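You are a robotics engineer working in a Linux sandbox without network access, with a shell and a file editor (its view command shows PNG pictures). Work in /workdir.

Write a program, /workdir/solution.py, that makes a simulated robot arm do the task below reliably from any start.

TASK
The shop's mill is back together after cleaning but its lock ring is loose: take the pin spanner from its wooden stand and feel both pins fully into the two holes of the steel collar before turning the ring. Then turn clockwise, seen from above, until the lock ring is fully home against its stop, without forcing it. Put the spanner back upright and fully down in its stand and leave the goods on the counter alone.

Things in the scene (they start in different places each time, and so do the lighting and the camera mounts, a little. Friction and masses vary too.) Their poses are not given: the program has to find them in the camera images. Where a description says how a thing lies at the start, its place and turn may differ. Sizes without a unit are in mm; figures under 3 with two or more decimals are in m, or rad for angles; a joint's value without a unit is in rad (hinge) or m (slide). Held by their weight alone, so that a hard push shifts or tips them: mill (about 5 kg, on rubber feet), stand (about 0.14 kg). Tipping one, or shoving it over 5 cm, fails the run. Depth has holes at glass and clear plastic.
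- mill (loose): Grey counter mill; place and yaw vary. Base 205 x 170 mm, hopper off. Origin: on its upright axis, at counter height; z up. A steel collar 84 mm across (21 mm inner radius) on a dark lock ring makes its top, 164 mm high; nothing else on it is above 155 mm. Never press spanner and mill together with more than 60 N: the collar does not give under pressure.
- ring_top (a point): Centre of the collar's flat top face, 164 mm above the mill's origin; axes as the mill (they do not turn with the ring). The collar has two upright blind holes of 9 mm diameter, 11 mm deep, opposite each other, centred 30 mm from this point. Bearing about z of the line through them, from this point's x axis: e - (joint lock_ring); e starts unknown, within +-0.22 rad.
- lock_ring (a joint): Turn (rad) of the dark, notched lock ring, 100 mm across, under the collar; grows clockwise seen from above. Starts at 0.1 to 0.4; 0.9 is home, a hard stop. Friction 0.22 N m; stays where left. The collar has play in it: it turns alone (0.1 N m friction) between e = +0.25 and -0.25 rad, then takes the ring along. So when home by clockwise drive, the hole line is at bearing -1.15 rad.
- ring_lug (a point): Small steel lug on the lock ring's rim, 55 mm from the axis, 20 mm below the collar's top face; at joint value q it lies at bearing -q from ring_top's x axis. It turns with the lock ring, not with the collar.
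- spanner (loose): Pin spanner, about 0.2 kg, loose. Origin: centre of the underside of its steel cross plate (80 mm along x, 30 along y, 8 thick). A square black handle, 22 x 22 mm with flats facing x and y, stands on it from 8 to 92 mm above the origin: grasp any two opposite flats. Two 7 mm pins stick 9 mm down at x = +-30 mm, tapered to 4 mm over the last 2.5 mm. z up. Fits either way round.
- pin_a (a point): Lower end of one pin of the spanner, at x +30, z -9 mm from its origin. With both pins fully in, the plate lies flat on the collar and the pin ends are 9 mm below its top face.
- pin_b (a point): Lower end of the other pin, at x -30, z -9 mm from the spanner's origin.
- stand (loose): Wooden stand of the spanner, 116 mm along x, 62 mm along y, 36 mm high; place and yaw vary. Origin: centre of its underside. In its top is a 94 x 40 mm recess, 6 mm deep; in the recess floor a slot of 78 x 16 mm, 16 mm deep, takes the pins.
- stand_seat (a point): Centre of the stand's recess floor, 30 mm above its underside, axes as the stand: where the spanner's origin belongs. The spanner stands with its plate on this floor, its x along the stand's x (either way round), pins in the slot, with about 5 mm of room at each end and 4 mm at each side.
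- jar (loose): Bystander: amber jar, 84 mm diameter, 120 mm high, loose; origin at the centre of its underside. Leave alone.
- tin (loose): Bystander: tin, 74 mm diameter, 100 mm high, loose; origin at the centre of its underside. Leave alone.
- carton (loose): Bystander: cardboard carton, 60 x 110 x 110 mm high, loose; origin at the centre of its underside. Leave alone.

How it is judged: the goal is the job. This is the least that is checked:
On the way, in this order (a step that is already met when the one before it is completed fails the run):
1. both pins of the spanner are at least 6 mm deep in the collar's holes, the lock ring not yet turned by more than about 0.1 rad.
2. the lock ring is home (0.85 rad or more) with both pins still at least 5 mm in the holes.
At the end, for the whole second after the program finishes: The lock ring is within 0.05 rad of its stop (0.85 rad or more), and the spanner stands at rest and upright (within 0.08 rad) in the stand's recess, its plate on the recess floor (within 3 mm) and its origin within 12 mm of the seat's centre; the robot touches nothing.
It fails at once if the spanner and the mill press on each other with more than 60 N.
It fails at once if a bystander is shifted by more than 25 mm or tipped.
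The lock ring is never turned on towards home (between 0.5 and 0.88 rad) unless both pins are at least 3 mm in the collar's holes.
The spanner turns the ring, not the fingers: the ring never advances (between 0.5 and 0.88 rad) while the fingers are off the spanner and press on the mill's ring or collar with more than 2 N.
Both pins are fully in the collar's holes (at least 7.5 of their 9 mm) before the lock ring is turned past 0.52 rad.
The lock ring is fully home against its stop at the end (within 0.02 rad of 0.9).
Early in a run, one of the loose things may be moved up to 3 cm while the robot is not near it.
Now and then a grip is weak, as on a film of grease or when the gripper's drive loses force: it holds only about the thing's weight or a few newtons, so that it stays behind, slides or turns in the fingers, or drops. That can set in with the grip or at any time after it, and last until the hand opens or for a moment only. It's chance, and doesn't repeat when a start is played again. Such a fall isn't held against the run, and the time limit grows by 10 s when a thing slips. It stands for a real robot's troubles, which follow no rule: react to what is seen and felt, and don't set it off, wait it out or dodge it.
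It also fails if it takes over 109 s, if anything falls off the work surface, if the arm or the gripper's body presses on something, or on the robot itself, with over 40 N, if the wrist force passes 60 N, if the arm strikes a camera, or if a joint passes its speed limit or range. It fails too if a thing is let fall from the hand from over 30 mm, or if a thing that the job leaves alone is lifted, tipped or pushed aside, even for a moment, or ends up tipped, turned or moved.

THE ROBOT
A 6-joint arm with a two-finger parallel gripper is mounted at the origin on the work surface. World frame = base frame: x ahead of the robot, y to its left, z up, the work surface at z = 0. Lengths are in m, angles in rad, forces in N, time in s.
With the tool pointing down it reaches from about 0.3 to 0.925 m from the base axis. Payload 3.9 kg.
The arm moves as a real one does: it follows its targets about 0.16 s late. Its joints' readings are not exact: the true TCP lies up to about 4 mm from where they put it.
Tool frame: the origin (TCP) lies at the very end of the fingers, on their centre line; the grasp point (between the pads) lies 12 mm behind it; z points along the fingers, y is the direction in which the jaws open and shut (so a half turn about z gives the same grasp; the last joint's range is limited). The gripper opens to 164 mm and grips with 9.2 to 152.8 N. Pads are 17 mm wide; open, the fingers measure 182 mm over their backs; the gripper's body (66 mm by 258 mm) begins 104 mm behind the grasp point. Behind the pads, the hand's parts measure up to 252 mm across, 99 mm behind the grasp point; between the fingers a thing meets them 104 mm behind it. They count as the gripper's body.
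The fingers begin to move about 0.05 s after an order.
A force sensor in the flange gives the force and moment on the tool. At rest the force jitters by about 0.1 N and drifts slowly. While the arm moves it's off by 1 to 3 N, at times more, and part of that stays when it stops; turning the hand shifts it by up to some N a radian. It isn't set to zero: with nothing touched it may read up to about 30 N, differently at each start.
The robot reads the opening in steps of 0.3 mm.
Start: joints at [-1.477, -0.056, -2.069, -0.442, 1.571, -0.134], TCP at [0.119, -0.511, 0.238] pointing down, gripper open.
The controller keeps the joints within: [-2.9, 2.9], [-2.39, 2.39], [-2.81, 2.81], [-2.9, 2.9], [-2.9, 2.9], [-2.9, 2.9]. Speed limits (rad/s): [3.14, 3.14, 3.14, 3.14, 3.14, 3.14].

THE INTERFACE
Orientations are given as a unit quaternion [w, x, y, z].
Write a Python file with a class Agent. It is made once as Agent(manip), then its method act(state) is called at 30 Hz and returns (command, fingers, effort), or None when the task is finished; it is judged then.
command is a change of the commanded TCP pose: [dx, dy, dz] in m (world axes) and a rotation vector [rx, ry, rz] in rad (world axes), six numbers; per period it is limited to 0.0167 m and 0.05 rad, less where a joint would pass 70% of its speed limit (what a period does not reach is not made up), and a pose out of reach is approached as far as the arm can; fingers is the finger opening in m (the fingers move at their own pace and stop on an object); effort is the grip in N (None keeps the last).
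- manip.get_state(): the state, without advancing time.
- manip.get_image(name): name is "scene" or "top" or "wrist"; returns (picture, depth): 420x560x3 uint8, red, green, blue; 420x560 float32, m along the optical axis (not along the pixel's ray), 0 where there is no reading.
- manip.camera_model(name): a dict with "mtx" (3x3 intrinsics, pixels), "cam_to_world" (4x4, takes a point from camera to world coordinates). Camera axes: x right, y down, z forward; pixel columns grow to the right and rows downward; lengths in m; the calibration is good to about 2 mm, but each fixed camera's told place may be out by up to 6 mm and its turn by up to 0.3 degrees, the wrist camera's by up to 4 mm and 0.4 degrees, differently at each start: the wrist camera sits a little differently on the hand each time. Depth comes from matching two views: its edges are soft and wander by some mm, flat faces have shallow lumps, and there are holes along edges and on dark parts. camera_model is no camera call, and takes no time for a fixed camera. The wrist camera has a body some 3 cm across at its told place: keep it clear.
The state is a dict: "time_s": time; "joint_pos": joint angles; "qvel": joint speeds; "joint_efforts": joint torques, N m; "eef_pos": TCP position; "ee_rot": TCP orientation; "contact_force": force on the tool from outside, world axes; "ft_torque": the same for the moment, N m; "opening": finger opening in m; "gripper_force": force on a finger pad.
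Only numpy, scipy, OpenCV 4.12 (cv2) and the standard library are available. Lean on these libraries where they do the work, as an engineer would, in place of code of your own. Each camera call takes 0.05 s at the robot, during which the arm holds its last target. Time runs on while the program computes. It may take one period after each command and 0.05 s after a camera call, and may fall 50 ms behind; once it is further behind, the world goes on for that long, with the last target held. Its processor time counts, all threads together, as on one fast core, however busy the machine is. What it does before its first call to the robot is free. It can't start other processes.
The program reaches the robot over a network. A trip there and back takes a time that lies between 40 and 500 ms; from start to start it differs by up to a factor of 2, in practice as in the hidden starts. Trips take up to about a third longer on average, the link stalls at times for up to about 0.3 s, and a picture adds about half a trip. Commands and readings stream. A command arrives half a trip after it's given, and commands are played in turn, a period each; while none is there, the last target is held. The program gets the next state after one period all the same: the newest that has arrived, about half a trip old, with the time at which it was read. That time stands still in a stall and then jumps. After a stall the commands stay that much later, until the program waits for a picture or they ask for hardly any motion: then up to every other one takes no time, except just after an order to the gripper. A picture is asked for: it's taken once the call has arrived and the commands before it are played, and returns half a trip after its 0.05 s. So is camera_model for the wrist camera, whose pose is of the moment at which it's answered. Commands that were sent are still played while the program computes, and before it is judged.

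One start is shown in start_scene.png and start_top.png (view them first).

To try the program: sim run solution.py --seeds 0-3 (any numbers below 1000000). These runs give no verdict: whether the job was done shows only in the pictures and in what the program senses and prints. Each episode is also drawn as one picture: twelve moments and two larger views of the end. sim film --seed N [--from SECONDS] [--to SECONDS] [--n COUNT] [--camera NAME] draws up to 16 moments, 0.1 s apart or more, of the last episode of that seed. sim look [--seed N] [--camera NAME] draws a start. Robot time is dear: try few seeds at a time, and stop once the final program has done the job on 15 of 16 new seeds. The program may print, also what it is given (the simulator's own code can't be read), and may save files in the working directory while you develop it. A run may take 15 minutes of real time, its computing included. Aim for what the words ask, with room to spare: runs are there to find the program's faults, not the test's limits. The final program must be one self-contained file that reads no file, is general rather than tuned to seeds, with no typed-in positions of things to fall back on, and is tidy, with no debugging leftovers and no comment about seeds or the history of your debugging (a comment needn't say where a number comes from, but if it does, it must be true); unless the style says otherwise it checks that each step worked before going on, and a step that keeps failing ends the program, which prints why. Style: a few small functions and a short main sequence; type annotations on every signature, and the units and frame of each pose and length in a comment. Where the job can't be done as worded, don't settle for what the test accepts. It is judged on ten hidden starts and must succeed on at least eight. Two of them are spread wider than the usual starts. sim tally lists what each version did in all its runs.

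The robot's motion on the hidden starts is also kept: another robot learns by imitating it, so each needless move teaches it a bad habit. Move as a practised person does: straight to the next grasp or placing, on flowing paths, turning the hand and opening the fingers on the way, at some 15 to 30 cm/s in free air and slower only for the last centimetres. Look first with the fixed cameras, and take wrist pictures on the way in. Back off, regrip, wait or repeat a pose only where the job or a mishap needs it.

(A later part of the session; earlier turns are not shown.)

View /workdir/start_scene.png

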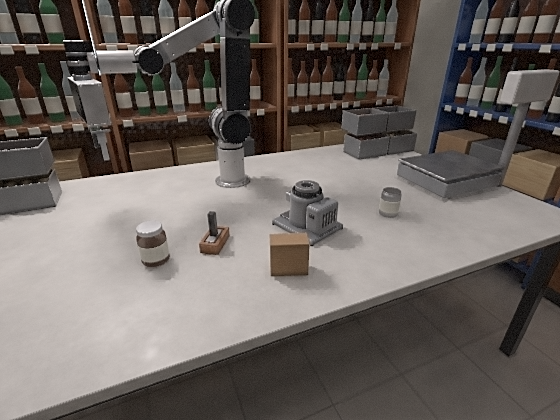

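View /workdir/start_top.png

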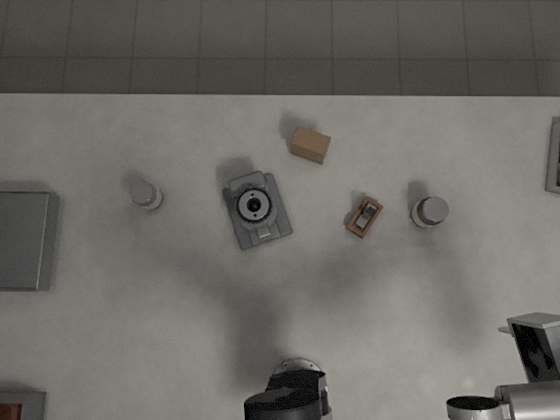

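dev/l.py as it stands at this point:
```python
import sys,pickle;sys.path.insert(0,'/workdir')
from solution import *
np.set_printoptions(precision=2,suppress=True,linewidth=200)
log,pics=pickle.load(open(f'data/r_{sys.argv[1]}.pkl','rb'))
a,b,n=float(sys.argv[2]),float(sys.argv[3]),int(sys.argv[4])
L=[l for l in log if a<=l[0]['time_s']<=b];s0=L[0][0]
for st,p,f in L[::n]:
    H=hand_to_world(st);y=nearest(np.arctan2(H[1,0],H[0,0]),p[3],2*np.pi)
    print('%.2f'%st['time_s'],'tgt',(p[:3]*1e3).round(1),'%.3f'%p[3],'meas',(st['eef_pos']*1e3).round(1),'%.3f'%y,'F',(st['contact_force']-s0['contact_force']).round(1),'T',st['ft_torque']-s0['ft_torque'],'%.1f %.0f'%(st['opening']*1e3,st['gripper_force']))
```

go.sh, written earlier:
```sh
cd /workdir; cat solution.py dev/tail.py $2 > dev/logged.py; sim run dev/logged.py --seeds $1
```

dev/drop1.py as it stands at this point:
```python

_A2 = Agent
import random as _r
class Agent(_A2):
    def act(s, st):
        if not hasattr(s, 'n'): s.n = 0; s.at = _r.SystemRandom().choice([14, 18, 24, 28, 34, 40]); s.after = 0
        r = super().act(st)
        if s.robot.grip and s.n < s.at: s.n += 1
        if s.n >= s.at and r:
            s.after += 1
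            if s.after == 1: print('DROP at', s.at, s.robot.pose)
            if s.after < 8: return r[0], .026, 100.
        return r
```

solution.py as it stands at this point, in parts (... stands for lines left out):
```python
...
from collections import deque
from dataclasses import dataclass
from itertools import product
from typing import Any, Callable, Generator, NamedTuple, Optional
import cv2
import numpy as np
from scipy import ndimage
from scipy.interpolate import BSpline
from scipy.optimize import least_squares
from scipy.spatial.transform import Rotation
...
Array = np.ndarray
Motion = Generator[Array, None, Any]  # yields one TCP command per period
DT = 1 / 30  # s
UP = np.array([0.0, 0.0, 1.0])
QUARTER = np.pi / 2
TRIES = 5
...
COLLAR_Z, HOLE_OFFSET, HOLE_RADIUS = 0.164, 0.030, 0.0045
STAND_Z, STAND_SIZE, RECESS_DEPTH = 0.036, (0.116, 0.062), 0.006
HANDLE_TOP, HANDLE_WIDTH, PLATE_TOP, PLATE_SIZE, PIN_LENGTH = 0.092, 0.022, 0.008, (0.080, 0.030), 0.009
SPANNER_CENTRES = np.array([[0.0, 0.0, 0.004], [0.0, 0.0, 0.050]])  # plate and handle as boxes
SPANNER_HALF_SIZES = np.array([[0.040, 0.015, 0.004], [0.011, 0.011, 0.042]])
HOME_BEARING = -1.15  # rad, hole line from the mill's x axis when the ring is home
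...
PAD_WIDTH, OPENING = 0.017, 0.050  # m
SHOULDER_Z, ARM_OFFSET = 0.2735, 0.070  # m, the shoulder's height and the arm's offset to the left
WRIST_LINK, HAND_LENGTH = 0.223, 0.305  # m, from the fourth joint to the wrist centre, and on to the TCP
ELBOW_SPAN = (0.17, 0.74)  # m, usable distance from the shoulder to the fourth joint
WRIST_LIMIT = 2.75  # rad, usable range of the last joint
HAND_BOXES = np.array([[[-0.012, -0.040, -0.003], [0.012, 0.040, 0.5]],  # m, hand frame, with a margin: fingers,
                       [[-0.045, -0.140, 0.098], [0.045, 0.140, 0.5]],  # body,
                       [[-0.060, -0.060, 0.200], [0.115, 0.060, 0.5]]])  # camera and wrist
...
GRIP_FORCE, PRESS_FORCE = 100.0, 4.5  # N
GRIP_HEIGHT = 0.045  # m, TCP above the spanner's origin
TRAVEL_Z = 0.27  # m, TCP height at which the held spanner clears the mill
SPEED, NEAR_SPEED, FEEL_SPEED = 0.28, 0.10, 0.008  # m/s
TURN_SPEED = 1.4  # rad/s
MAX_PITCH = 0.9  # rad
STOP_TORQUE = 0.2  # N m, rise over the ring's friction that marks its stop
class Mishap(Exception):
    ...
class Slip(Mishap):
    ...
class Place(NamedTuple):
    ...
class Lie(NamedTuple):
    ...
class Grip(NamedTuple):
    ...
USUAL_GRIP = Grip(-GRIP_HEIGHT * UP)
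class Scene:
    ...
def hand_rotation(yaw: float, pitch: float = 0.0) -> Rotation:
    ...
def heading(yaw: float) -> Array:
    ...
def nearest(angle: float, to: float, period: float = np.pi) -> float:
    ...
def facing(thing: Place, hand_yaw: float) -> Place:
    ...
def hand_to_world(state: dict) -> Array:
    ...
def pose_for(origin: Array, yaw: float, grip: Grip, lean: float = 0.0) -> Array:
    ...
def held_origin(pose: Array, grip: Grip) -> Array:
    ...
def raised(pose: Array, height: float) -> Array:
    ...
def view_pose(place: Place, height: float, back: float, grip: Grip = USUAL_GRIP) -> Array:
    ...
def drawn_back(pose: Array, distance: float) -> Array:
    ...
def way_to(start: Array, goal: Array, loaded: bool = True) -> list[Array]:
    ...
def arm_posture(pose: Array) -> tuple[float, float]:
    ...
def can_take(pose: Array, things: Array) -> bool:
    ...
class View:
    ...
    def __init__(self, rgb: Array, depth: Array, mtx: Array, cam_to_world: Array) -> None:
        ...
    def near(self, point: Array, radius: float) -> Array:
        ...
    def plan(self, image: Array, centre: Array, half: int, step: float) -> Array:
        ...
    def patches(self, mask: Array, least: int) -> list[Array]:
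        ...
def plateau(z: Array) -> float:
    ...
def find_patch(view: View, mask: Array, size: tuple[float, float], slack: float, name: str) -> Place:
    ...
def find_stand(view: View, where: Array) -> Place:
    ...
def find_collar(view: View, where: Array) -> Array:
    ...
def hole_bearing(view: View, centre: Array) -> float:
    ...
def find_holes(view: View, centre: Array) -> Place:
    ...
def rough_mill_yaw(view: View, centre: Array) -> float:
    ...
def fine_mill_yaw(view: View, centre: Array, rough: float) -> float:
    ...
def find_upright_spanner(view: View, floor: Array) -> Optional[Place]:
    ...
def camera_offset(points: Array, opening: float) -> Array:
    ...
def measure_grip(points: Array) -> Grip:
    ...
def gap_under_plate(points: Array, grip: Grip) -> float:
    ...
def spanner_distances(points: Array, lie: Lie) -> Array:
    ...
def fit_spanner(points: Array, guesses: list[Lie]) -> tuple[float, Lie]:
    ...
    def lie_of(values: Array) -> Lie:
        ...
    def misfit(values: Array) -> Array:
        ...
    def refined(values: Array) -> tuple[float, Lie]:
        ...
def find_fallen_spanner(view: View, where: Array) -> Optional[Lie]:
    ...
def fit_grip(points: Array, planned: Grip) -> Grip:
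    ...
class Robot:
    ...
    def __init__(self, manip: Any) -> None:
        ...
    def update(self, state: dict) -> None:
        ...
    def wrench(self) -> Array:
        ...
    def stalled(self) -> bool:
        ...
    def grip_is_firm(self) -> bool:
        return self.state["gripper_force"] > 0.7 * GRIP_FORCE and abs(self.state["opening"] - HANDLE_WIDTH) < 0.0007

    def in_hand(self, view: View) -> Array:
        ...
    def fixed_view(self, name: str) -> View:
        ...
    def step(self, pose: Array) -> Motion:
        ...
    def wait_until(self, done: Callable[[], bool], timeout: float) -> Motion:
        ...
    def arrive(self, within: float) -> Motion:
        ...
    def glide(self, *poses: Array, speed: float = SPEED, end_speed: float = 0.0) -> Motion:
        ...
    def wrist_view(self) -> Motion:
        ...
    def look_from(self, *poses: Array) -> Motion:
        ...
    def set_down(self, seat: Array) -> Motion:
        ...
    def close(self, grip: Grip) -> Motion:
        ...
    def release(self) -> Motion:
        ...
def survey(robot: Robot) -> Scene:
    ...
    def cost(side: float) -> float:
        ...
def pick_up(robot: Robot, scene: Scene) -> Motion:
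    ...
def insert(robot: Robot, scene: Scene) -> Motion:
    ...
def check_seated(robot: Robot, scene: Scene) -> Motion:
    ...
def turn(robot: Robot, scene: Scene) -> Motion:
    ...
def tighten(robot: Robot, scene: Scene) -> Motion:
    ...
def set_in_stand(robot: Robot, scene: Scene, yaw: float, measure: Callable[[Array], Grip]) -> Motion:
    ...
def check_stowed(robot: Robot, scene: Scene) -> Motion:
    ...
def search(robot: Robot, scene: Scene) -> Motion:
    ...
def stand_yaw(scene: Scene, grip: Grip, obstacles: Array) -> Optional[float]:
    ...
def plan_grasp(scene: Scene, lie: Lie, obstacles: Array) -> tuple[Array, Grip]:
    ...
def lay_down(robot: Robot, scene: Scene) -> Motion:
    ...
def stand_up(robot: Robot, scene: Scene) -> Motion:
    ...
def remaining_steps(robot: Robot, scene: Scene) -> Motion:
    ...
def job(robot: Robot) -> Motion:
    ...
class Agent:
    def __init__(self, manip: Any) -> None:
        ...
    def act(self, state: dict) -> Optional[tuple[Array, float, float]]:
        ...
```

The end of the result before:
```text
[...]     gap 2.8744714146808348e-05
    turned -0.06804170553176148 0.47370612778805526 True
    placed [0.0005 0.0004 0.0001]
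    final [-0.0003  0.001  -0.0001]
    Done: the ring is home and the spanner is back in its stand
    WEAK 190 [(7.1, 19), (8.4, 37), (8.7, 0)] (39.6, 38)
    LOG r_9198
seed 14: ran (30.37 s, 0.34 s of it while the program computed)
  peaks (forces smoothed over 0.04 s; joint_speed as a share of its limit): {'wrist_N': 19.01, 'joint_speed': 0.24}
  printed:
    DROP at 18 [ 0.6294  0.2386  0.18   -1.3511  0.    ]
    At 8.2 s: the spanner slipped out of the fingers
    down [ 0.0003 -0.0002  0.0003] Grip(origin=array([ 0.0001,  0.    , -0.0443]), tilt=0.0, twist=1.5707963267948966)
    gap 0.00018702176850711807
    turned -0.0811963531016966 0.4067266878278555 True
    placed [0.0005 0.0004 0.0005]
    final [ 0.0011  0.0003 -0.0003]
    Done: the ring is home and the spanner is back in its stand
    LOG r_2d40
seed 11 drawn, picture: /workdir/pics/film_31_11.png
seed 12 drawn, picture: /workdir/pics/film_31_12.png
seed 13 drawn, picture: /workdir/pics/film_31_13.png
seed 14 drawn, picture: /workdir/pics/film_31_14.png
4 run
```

```bash
cd /workdir; python3 dev/l.py 5be0 13.6 18.6 4 | cut -c1-170; echo;  python3 dev/l.py 9198 13 17 4 | cut -c1-170; sim film --seed 12 --from 13.5 --to 18.5 --n 8 --camera wrist
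```

```text
13.63 tgt [460.5  95.2 211.1] -0.008 meas [487.3 102.1 248.2] -0.569 F [0. 0. 0.] T [0. 0. 0.] 50.0 0
13.75 tgt [451.7  93.2 193.2] 0.178 meas [479.6 100.3 239.3] -0.406 F [ 1.7 -1.4  0.7] T [-0.02  0.02 -0.11] 50.0 0
13.89 tgt [442.9  91.2 168.5] 0.365 meas [470.4  98.2 226.5] -0.207 F [ 0.1 -0.7  2.4] T [-0.   -0.02 -0.18] 50.0 0
14.03 tgt [436.9  89.9 134.8] 0.491 meas [461.6  96.2 211.9] -0.021 F [ 2.5 -0.2  0.9] T [ 0.01 -0.04 -0.26] 50.0 0
14.16 tgt [436.5  89.8 105.5] 0.501 meas [453.2  94.2 194.5] 0.166 F [1.5 0.4 1.2] T [-0.02 -0.04 -0.34] 50.0 0
14.29 tgt [436.5  89.8  81.7] 0.501 meas [445.2  92.3 169.4] 0.348 F [ 1.  -2.5  2.1] T [-0.02  0.01 -0.41] 50.0 0
14.43 tgt [436.5  89.8  63.3] 0.501 meas [439.7  91.1 137.8] 0.462 F [ 0.8 -1.  -1.1] T [-0.01  0.01 -0.46] 50.0 0
14.55 tgt [436.5  89.8  50.6] 0.501 meas [438.2  90.7 110.5] 0.493 F [ 2.1 -0.5 -1.9] T [ 0.01 -0.   -0.49] 50.0 0
14.69 tgt [436.5  89.8  43.6] 0.501 meas [437.6  90.6  84.7] 0.500 F [ 1.1  0.4 -0.8] T [ 0.   -0.03 -0.51] 50.0 0
14.83 tgt [436.5  89.8  40.6] 0.501 meas [437.4  90.6  65. ] 0.502 F [ 1.8 -0.1  0.3] T [ 0.   -0.04 -0.5 ] 50.0 0
14.96 tgt [436.5  89.8  29.3] 0.501 meas [437.2  90.6  52.8] 0.502 F [ 0.8 -1.3 -0.9] T [ 0.02 -0.06 -0.49] 50.0 0
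15.08 tgt [436.5  89.8  18.1] 0.501 meas [437.   90.5  45.8] 0.502 F [ 1.1 -1.3 -0.7] T [ 0.03 -0.03 -0.5 ] 50.0 0
15.22 tgt [436.5  89.8  12.7] 0.501 meas [437.2  90.3  40.4] 0.501 F [ 1.2 -0.5  0.5] T [ 0.01 -0.06 -0.48] 50.0 0
15.35 tgt [436.5  89.8  12.6] 0.501 meas [437.2  90.2  30.8] 0.501 F [ 1.3 -1.4  0.1] T [ 0.   -0.04 -0.5 ] 50.0 0
15.50 tgt [436.5  89.8  12.6] 0.501 meas [436.8  90.1  19.2] 0.501 F [ 1.1  1.1 -0.6] T [-0.02 -0.04 -0.49] 50.0 0
15.62 tgt [436.5  89.8  12.6] 0.501 meas [436.6  90.   14.2] 0.501 F [ 0.7 -0.3 -0.2] T [-0.04 -0.06 -0.48] 50.0 0
15.77 tgt [436.5  89.8  12.6] 0.501 meas [436.6  89.9  13. ] 0.501 F [ 0.7 -0.1  0.1] T [-0.02 -0.06 -0.49] 44.8 0
15.89 tgt [436.5  89.8  12.6] 0.501 meas [436.6  89.9  12.9] 0.501 F [ 0.7 -0.3 -0.1] T [-0.03 -0.06 -0.48] 27.8 0
16.02 tgt [436.5  89.8  12.6] 0.501 meas [436.6  89.9  12.8] 0.501 F [ 0.3 -0.   1.5] T [ 0.08  0.05 -0.47] 20.9 100
16.16 tgt [436.5  89.8  12.6] 0.501 meas [436.6  89.8  12.8] 0.501 F [-0.2 -0.1  2.9] T [ 0.06  0.17 -0.46] 20.9 100
16.30 tgt [436.5  89.8  12.6] 0.501 meas [436.6  89.8  12.8] 0.501 F [-0.4 -0.1  4.3] T [ 0.05  0.27 -0.47] 20.9 100
16.43 tgt [436.5  89.8  12.6] 0.501 meas [436.6  89.8  12.8] 0.501 F [-1.  -0.2  5.3] T [ 0.03  0.32 -0.46] 20.9 100
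16.56 tgt [436.5  89.8  12.6] 0.501 meas [436.6  89.8  12.8] 0.501 F [-1.2 -0.5  5.7] T [ 0.03  0.38 -0.47] 20.9 100
16.69 tgt [436.5  89.8  12.6] 0.501 meas [436.6  89.8  12.8] 0.501 F [-1.  -0.2  5.8] T [ 0.03  0.37 -0.47] 20.9 100
16.82 tgt [436.5  89.8  12.6] 0.501 meas [436.6  89.8  12.8] 0.501 F [-1.1 -0.3  6. ] T [ 0.04  0.37 -0.47] 20.9 100
16.96 tgt [436.5  89.8  12.6] 0.501 meas [436.5  89.8  12.7] 0.501 F [ 1.  -0.5  0.4] T [-0.   -0.05 -0.48] 25.2 0
17.09 tgt [436.5  89.8  12.6] 0.501 meas [436.4  89.8  12.6] 0.500 F [ 0.9 -0.5 -0. ] T [-0.02 -0.07 -0.46] 43.2 0
17.23 tgt [436.5  89.8  12.6] 0.501 meas [436.4  89.8  12.5] 0.500 F [ 1.  -0.7 -0.1] T [-0.01 -0.07 -0.48] 49.7 0
17.36 tgt [436.5  89.8  12.6] 0.501 meas [436.4  89.8  12.5] 0.500 F [ 0.6 -0.8 -0.2] T [-0.01 -0.07 -0.46] 37.3 0
17.50 tgt [436.5  89.8  12.6] 0.501 meas [436.4  89.8  12.5] 0.500 F [ 0.8 -0.7  0. ] T [ 0.   -0.08 -0.47] 20.9 100
17.63 tgt [436.5  89.8  12.6] 0.501 meas [436.4  89.7  12.5] 0.500 F [ 1.  -0.6 -0.1] T [-0.   -0.08 -0.48] 20.9 100
17.76 tgt [436.5  89.8  12.6] 0.501 meas [436.4  89.8  12.5] 0.500 F [ 0.4 -0.4  0. ] T [ 0.07 -0.05 -0.46] 21.9 22
17.89 tgt [436.5  89.8  12.6] 0.501 meas [436.4  89.8  12.5] 0.500 F [ 0.7 -0.6  0. ] T [ 0.08 -0.06 -0.46] 21.9 21
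18.03 tgt [436.5  89.8  12.6] 0.501 meas [436.4  89.8  12.5] 0.500 F [ 0.4 -0.5 -0.1] T [ 0.08 -0.03 -0.44] 21.9 21
18.16 tgt [436.5  89.8  12.6] 0.501 meas [436.4  89.7  12.5] 0.500 F [ 0.5 -0.2 -0.3] T [ 0.07 -0.03 -0.45] 21.9 21
18.30 tgt [436.5  89.8  12.6] 0.501 meas [436.4  89.8  12.5] 0.500 F [ 0.8 -0.3 -0.1] T [ 0.08 -0.02 -0.45] 21.9 21
18.43 tgt [436.5  89.8  12.6] 0.501 meas [436.4  89.8  12.5] 0.500 F [ 0.4 -0.4  0.1] T [ 0.07 -0.04 -0.45] 21.9 21
18.56 tgt [436.5  89.8  14.6] 0.501 meas [436.4  89.7  12.6] 0.500 F [ 0.8 -0.8 -0.1] T [-0.01 -0.08 -0.48] 34.3 0

13.01 tgt [470.3 240.6  68.3] -2.123 meas [469.2 238.  104.6] -2.123 F [0. 0. 0.] T [0. 0. 0.] 50.0 0
13.13 tgt [470.6 241.1  63.8] -2.123 meas [469.6 238.7  88.2] -2.123 F [ 0.  -1.  -0.2] T [0.01 0.01 0.  ] 50.0 0
13.28 tgt [471.6 242.7  51.3] -2.123 meas [470.2 239.8  75.6] -2.123 F [-0.2  0.2 -0.5] T [ 0.03 -0.01 -0.01] 50.0 0
13.41 tgt [472.4 244.   41.6] -2.123 meas [470.5 240.5  69.3] -2.123 F [-0.2 -0.7 -0.4] T [ 0.   -0.   -0.01] 50.0 0
13.54 tgt [472.7 244.4  38.1] -2.123 meas [471.3 241.6  62.4] -2.123 F [-0.5 -1.   0.7] T [ 0.02 -0.02 -0.01] 50.0 0
13.67 tgt [472.7 244.4  38.1] -2.123 meas [471.9 242.9  51.7] -2.123 F [ 0.8 -0.2 -0.7] T [ 0.02 -0.   -0.01] 50.0 0
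13.81 tgt [472.7 244.4  38.1] -2.123 meas [472.3 244.   42.2] -2.123 F [ 0.7 -0.4 -0.5] T [ 0.03 -0.02 -0.  ] 50.0 0
13.94 tgt [472.7 244.4  38.1] -2.123 meas [472.6 244.4  38.8] -2.123 F [-0.6 -0.6 -0. ] T [ 0.02 -0.02  0.  ] 50.0 0
14.07 tgt [472.7 244.4  38.1] -2.123 meas [472.8 244.6  38.4] -2.123 F [-0.4 -0.2  0.6] T [ 0.02 -0.02 -0.01] 43.8 0
14.21 tgt [472.7 244.4  38.1] -2.123 meas [472.8 244.6  38.3] -2.123 F [ 0.1 -0.5  0.4] T [-0.02 -0.12 -0.01] 25.5 0
14.33 tgt [472.7 244.4  38.1] -2.123 meas [472.7 244.6  38.2] -2.123 F [-0.6 -0.5  1. ] T [ 0.06  0.09 -0.02] 21.3 100
14.47 tgt [472.7 244.4  38.1] -2.123 meas [472.7 244.6  38.2] -2.123 F [-0.7 -0.3  1.5] T [ 0.08  0.09 -0.02] 21.3 100
14.61 tgt [472.7 244.4  38.1] -2.123 meas [472.7 244.6  38.2] -2.123 F [-0.6 -0.4  1.6] T [ 0.13  0.08 -0.02] 21.3 100
14.74 tgt [472.7 244.4  38.1] -2.123 meas [472.7 244.6  38.2] -2.123 F [-0.4 -0.6  2.4] T [ 0.17  0.05 -0.02] 21.3 100
14.88 tgt [472.7 244.4  38.1] -2.123 meas [472.7 244.6  38.2] -2.123 F [-0.4  0.   2.2] T [ 0.19  0.02 -0.01] 21.3 100
15.01 tgt [472.7 244.4  38.1] -2.123 meas [472.7 244.6  38.2] -2.123 F [-0.3 -0.1  2.6] T [ 0.21  0.01 -0.02] 21.3 100
15.14 tgt [472.7 244.4  38.1] -2.123 meas [472.7 244.6  38.2] -2.123 F [-0.   0.2  3.1] T [ 0.23 -0.01 -0.02] 21.3 100
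15.28 tgt [472.7 244.4  38.1] -2.123 meas [472.6 244.6  38.1] -2.123 F [ 0.  -0.1 -0.1] T [ 0.01  0.01 -0.01] 27.1 0
15.41 tgt [472.7 244.4  38.1] -2.123 meas [472.6 244.6  38. ] -2.123 F [-0.2 -0.4  0.1] T [ 0.02 -0.01  0.  ] 45.5 0
15.53 tgt [472.7 244.4  38.1] -2.123 meas [472.6 244.6  38. ] -2.124 F [ 0.1  0.  -0. ] T [ 0.02 -0.01 -0.  ] 49.7 0
15.68 tgt [472.7 244.4  38.1] -2.123 meas [472.6 244.6  38. ] -2.124 F [-0.1 -0.1 -0.1] T [ 0.02 -0.02 -0.01] 39.6 0
15.80 tgt [472.7 244.4  38.1] -2.123 meas [472.6 244.6  38. ] -2.123 F [-0.  -1.3  0.5] T [-0.16  0.05  0.1 ] 21.9 28
15.94 tgt [472.7 244.4  38.1] -2.123 meas [472.6 244.6  38. ] -2.124 F [-0.2 -0.4 -0.1] T [ 0.01  0.03 -0.02] 21.3 100
16.07 tgt [472.7 244.4  38.1] -2.123 meas [472.6 244.6  38. ] -2.124 F [-0.2 -0.4 -0.1] T [ 0.02  0.03 -0.02] 21.3 100
16.20 tgt [472.7 244.4  38.1] -2.123 meas [472.6 244.6  38. ] -2.124 F [-0.1 -0.1 -0.4] T [ 0.    0.04 -0.03] 21.3 100
16.34 tgt [472.7 244.4  38.1] -2.123 meas [472.6 244.6  38. ] -2.124 F [-0.4 -0.3  0.1] T [ 0.01  0.03 -0.02] 21.3 100
16.48 tgt [472.7 244.4  38.1] -2.123 meas [472.6 244.6  38. ] -2.124 F [-0.1 -0.1  0. ] T [ 0.02  0.03 -0.02] 21.3 100
16.61 tgt [472.7 244.4  38.1] -2.123 meas [472.6 244.6  38. ] -2.124 F [-0.2 -0.4 -0.3] T [ 0.01  0.03 -0.02] 21.3 100
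16.74 tgt [472.7 244.4  38.1] -2.123 meas [472.6 244.6  38. ] -2.124 F [-0.1 -0.2 -0.1] T [ 0.02  0.03 -0.01] 21.3 100
16.88 tgt [472.7 244.4  38.8] -2.123 meas [472.6 244.6  38. ] -2.124 F [ 0.3 -0.2 -0.3] T [ 0.   -0.01 -0.01] 31.4 0
17.00 tgt [472.7 244.4  48.1] -2.123 meas [472.6 244.6  38. ] -2.124 F [-0.  -0.2 -0.1] T [ 0.01 -0.01 -0.01] 47.1 0
picture: /workdir/pics/part_1_12.png
```

```bash
cd /workdir; python3 - <<'E'
s=open('solution.py').read()
def rep(a,b):
    global s
    assert s.count(a)==1,a
    s=s.replace(a,b)
rep('''        return self.state["gripper_force"] > 0.7 * GRIP_FORCE and abs(self.state["opening"] - HANDLE_WIDTH) < 0.0007
''','''        """Whether the pads press with full force, on the handle's flats rather than prised open by its edges."""
        return self.state["gripper_force"] > 0.7 * GRIP_FORCE and -0.003 < self.state["opening"] - HANDLE_WIDTH < 0.0007
''')
open('solution.py','w').write(s)
E
sed -i 's/\[14, 18, 24, 28, 34, 40\]/[30, 34, 38, 42]/' dev/drop1.py; bash dev/go.sh 11-14 dev/drop1.py | grep -v patch
```

```text
seed 11: ran (75.78 s, 2.35 s of it while the program computed)
  peaks (forces smoothed over 0.04 s; joint_speed as a share of its limit): {'wrist_N': 13.05, 'joint_speed': 0.47}
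  printed:
    DROP at 42 [ 0.414  -0.1018  0.2741  1.1319  0.    ]
    At 6.7 s: the spanner slipped out of the fingers
    fit 0.4675324675324675 [0.4671 0.099  0.1512] [-0.7244  0.6213 -0.2988]
    fit 0.5695652173913044 [0.4459 0.0511 0.0035] [-0.3219 -0.9439  0.0745]
    fit 0.6835443037974683 [ 0.4512 -0.0592  0.0123] [-0.9505  0.3109 -0.0011]
    At 10.1 s: the spanner lies where the hand cannot take it
    fit 0.43820224719101125 [0.4386 0.0875 0.1529] [-0.1555  0.9284 -0.3375]
    fit 0.5911111111111111 [0.4448 0.0539 0.0041] [-0.2945 -0.9535  0.0645]
    fit 0.6298507462686567 [ 0.4464 -0.0776  0.0176] [-0.6272  0.7655 -0.1434]
    fit 0.48484848484848486 [0.3948 0.1348 0.1485] [ 0.9538 -0.1844 -0.237 ]
    fit 0.6691176470588235 [ 0.4138 -0.0501  0.0107] [ 0.2722  0.9607 -0.0543]
    At 17.0 s: the spanner lies where the hand cannot take it
    fit 0.5241379310344828 [0.4589 0.0937 0.1535] [-0.5364  0.7718 -0.3413]
    fit 0.6612903225806451 [0.33   0.116  0.0074] [ 0.8023 -0.5969 -0.0037]
    fit 0.5564853556485355 [0.4482 0.0503 0.0053] [-0.3481 -0.936   0.0523]
    At 19.3 s: the spanner lies where the hand cannot take it
    fit 0.4642857142857143 [0.3891 0.1294 0.1519] [ 0.9267 -0.1333 -0.3513]
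    fit 0.8394648829431438 [ 0.4104 -0.0595  0.0104] [ 0.2734  0.9612 -0.038 ]
    grasp [ 0.4213 -0.0211  0.0133 -1.8479 -0.    ] Grip(origin=array([0.04  , 0.    , 0.0015]), tilt=-1.6088166426453459, twist=1.5707963267948966) None
    fit 0.5123456790123457 [0.4468 0.0731 0.1194] [ 0.7952  0.597  -0.1063]
    fit 0.8622881355932204 [ 0.6698 -0.1221  0.011 ] [-0.254  -0.9659 -0.051 ]
    grasp [ 0.6558 -0.1752  0.0123  1.3136 -0.75  ] Grip(origin=array([ 0.0421,  0.    , -0.0354]), tilt=-0.8718139254350421, twist=1.5707963267948966) -2.0254217601631783
    fit grip 0.9715639810426541 [ 0.0421 -0.0021 -0.0396] [-0.7611  0.0227  0.6482] Grip(origin=array([ 0.0421,  0.    , -0.0354]), tilt=-0.8718139254350421, twist=1.5707963267948966)
    placed [ 0.0004 -0.0004  0.0012]
    down [0.0005 0.0005 0.    ] Grip(origin=array([-0.0015,  0.    , -0.0434]), tilt=0.0, twist=1.5707963267948966)
    gap -4.2574626720012776e-05
    Taking a fresh hold on the spanner
    gap 9.517768041857055e-05
    Taking a fresh hold on the spanner
    gap 0.00017763517358239042
    turned -0.07010881562178861 0.23885428216584853 True
    placed [ 0.0004 -0.0009  0.0005]
    final [ 0.0031 -0.0009 -0.    ]
    Done: the ring is home and the spanner is back in its stand
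    WEAK 144 [(6.4, 1), (6.7, 0), (55.9, 69)] (60.9, 69)
    LOG r_bf5c
seed 12: ran (74.45 s, 0.94 s of it while the program computed)
  peaks (forces smoothed over 0.04 s; joint_speed as a share of its limit): {'wrist_N': 17.31, 'joint_speed': 0.61}
  printed:
    DROP at 42 [ 0.5353  0.1278  0.2793 -2.0576  0.    ]
    At 8.8 s: the spanner slipped out of the fingers
    fit 0.8773006134969326 [0.4934 0.0951 0.0115] [-0.8432 -0.5363 -0.0373]
    grasp [ 0.447   0.0656  0.0127  0.5665 -0.    ] Grip(origin=array([0.055 , 0.    , 0.0021]), tilt=-1.608104401843836, twist=1.5707963267948966) None
    fit 0.8730512249443207 [0.3507 0.2411 0.0114] [-0.5208  0.8527 -0.0408]
    grasp [ 0.3299  0.2752  0.013  -1.0225  0.15  ] Grip(origin=array([0.0393, 0.    , 0.0076]), tilt=-1.7616309056856667, twist=1.5707963267948966) None
    fit 0.6884615384615385 [0.3853 0.2521 0.0133] [-0.8431 -0.5377 -0.006 ]
    fit 0.8263888888888888 [0.3482 0.2412 0.0119] [ 0.5368 -0.8422 -0.0505]
    grasp [ 0.3778  0.1949  0.0114  2.1383 -0.9   ] Grip(origin=array([ 0.0363,  0.    , -0.0413]), tilt=-0.7212850822578535, twist=1.5707963267948966) -2.0176139044792842
    fit grip 1.0088105726872247 [ 0.0368 -0.0029 -0.0401] [-0.6592  0.026   0.7515] Grip(origin=array([ 0.0363,  0.    , -0.0413]), tilt=-0.7212850822578535, twist=1.5707963267948966)
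    placed [0.0006 0.0002 0.0031]
    down [ 0.0004 -0.0003  0.0007] Grip(origin=array([-0.0007,  0.    , -0.044 ]), tilt=0.0, twist=1.5707963267948966)
    gap 0.0001714839929256029
    turned -0.061576151457563455 -0.05224742662533122 True
    placed [0.0007 0.0005 0.0015]
    final [ 0.0016 -0.      0.0005]
    Done: the ring is home and the spanner is back in its stand
    LOG r_10b8
seed 13: ran (103.74 s, 1.81 s of it while the program computed)
  peaks (forces smoothed over 0.04 s; joint_speed as a share of its limit): {'wrist_N': 15.08, 'joint_speed': 0.51}
  printed:
    DROP at 38 [ 0.5222  0.1433  0.2784 -2.1975  0.    ]
    At 9.1 s: the spanner slipped out of the fingers
    fit 0.8492569002123143 [0.4813 0.1074 0.0147] [-0.9018 -0.4306 -0.0365]
    At 11.0 s: the spanner lies where the hand cannot take it
    fit 0.8770161290322581 [0.4806 0.108  0.0137] [-0.8919 -0.4513 -0.0288]
    grasp [ 0.4316  0.0832  0.0122  0.4685 -0.    ] Grip(origin=array([0.055 , 0.    , 0.0016]), tilt=-1.5995673618448247, twist=1.5707963267948966) None
    fit 0.8552915766738661 [0.6704 0.4032 0.0148] [ 0.4349 -0.8987 -0.0566]
    grasp [ 0.6877  0.3672  0.0128  2.0215 -0.    ] Grip(origin=array([0.0399, 0.    , 0.0023]), tilt=-1.6273906800560645, twist=1.5707963267948966) None
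    fit 0.8193832599118943 [0.5897 0.0805 0.014 ] [-0.8838 -0.466  -0.0415]
    grasp [0.5543 0.0618 0.0133 0.4852 0.15  ] Grip(origin=array([0.0393, 0.    , 0.0076]), tilt=-1.7623325373385068, twist=1.5707963267948966) None
    At 49.4 s: the spanner cannot be stood up
    fit 0.8492239467849224 [0.3516 0.399  0.0146] [-0.9489  0.311  -0.0535]
    At 51.1 s: the spanner lies where the hand cannot take it
    fit 0.8660907127429806 [0.3502 0.3991 0.0141] [-0.9482  0.3147 -0.0435]
    grasp [ 0.3123  0.4117  0.0128 -0.3204  0.15  ] Grip(origin=array([0.0393, 0.    , 0.0077]), tilt=-1.7643032044426805, twist=1.5707963267948966) None
    fit 0.8456375838926175 [0.3522 0.2799 0.0143] [ 0.4646 -0.8841 -0.0494]
    grasp [ 0.3777  0.2313  0.0118  2.0546 -0.9   ] Grip(origin=array([ 0.0363,  0.    , -0.0413]), tilt=-0.7202047420262424, twist=1.5707963267948966) 0.9287067898172197
    fit grip 1.0 [ 0.0373 -0.0001 -0.0404] [-0.6573  0.0086  0.7536] Grip(origin=array([ 0.0363,  0.    , -0.0413]), tilt=-0.7202047420262424, twist=1.5707963267948966)
    placed [0.0003 0.0001 0.0007]
    down [ 0.0004 -0.0003 -0.0001] Grip(origin=array([-0.0015,  0.    , -0.0439]), tilt=0.0, twist=1.5707963267948966)
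    gap -9.561563631318992e-05
    turned -0.0746569742945069 0.5435145138861852 True
    placed [0.0005 0.0004 0.0003]
    final [-0.0002 -0.0003 -0.0002]
    Done: the ring is home and the spanner is back in its stand
    WEAK 15 [(7.1, 19), (8.8, 37), (9.1, 0)] (18.6, 69)
    LOG r_01a0
seed 14: ran (93.36 s, 1.91 s of it while the program computed)
  peaks (forces smoothed over 0.04 s; joint_speed as a share of its limit): {'wrist_N': 14.46, 'joint_speed': 0.59}
  printed:
    DROP at 34 [ 0.5914  0.1683  0.2745 -1.3549  0.    ]
    At 8.6 s: the spanner slipped out of the fingers
    fit 0.8673684210526316 [0.5427 0.1159 0.0127] [-0.2902 -0.9564 -0.0342]
    grasp [0.5311 0.0776 0.0129 1.2762 0.15  ] Grip(origin=array([0.0393, 0.    , 0.0073]), tilt=-1.7550190004190984, twist=1.5707963267948966) None
    fit 0.5409090909090909 [0.6716 0.2584 0.0134] [-0.9933 -0.1057 -0.0475]
    fit 0.8558758314855875 [0.431  0.364  0.0136] [-0.87   -0.4902 -0.0524]
    grasp [ 0.3831  0.337   0.012   0.5131 -0.    ] Grip(origin=array([0.0549, 0.    , 0.0029]), tilt=-1.623196503943623, twist=1.5707963267948966) None
    At 27.6 s: the spanner slipped out of the fingers
    fit 1.0707964601769913 [0.5583 0.2402 0.0148] [0.9663 0.2575 0.0068]
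    fit 0.8818737270875764 [0.4275 0.3659 0.0119] [-0.8499 -0.5261 -0.0289]
    At 29.5 s: the spanner lies where the hand cannot take it
    fit 0.8025974025974026 [0.43   0.3653 0.0142] [-0.8691 -0.4919 -0.052 ]
    fit 0.5189873417721519 [ 0.5454 -0.0321  0.0099] [ 0.1412 -0.2372  0.9611]
    grasp [0.3952 0.3456 0.014  0.515  0.15  ] Grip(origin=array([0.0392, 0.    , 0.008 ]), tilt=-1.772811701521389, twist=1.5707963267948966) None
    fit 0.5497076023391813 [ 0.4804 -0.1646  0.1586] [ 0.0678  0.9349 -0.3484]
    fit 0.8651685393258427 [ 0.5414 -0.1609  0.0157] [ 0.0302 -0.0607  0.9977]
    fit 0.8508771929824561 [ 0.3919 -0.2797  0.0134] [-0.8677 -0.4941 -0.0542]
    At 45.8 s: the spanner lies where the hand cannot take it
    fit 0.503448275862069 [ 0.5303 -0.1221  0.1544] [-0.9484 -0.0144 -0.3166]
    fit 0.8612244897959184 [ 0.3895 -0.2827  0.0127] [-0.8722 -0.4873 -0.0421]
    fit 0.48148148148148145 [ 0.4688 -0.1635  0.1508] [ 0.3556  0.9052 -0.2328]
    grasp [ 0.3546 -0.3022  0.0129  0.5095 -0.75  ] Grip(origin=array([ 0.0304,  0.    , -0.026 ]), tilt=-0.8629027569782031, twist=1.5707963267948966) 1.8383941153669348
    fit grip 1.0045146726862302 [ 0.0285 -0.0001 -0.0299] [-0.7174  0.0071  0.6966] Grip(origin=array([ 0.0304,  0.    , -0.026 ]), tilt=-0.8629027569782031, twist=1.5707963267948966)
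    placed [0.0005 0.     0.0009]
    down [ 0.0004 -0.0004  0.0004] Grip(origin=array([-0.001 ,  0.    , -0.0434]), tilt=0.0, twist=1.5707963267948966)
    gap -2.632887661754152e-05
    turned -0.06455807582804862 0.3273320101889865 True
    placed [0.0005 0.0003 0.0004]
    final [ 0.0012  0.0001 -0.0003]
    Done: the ring is home and the spanner is back in its stand
    WEAK 15 [(8.2, 39), (8.5, 0), (27.2, 56)] (59.7, 17)
    LOG r_feb1
seed 11 drawn, picture: /workdir/pics/film_35_11.png
seed 12 drawn, picture: /workdir/pics/film_35_12.png
seed 13 drawn, picture: /workdir/pics/film_35_13.png
seed 14 drawn, picture: /workdir/pics/film_35_14.png
4 run
```

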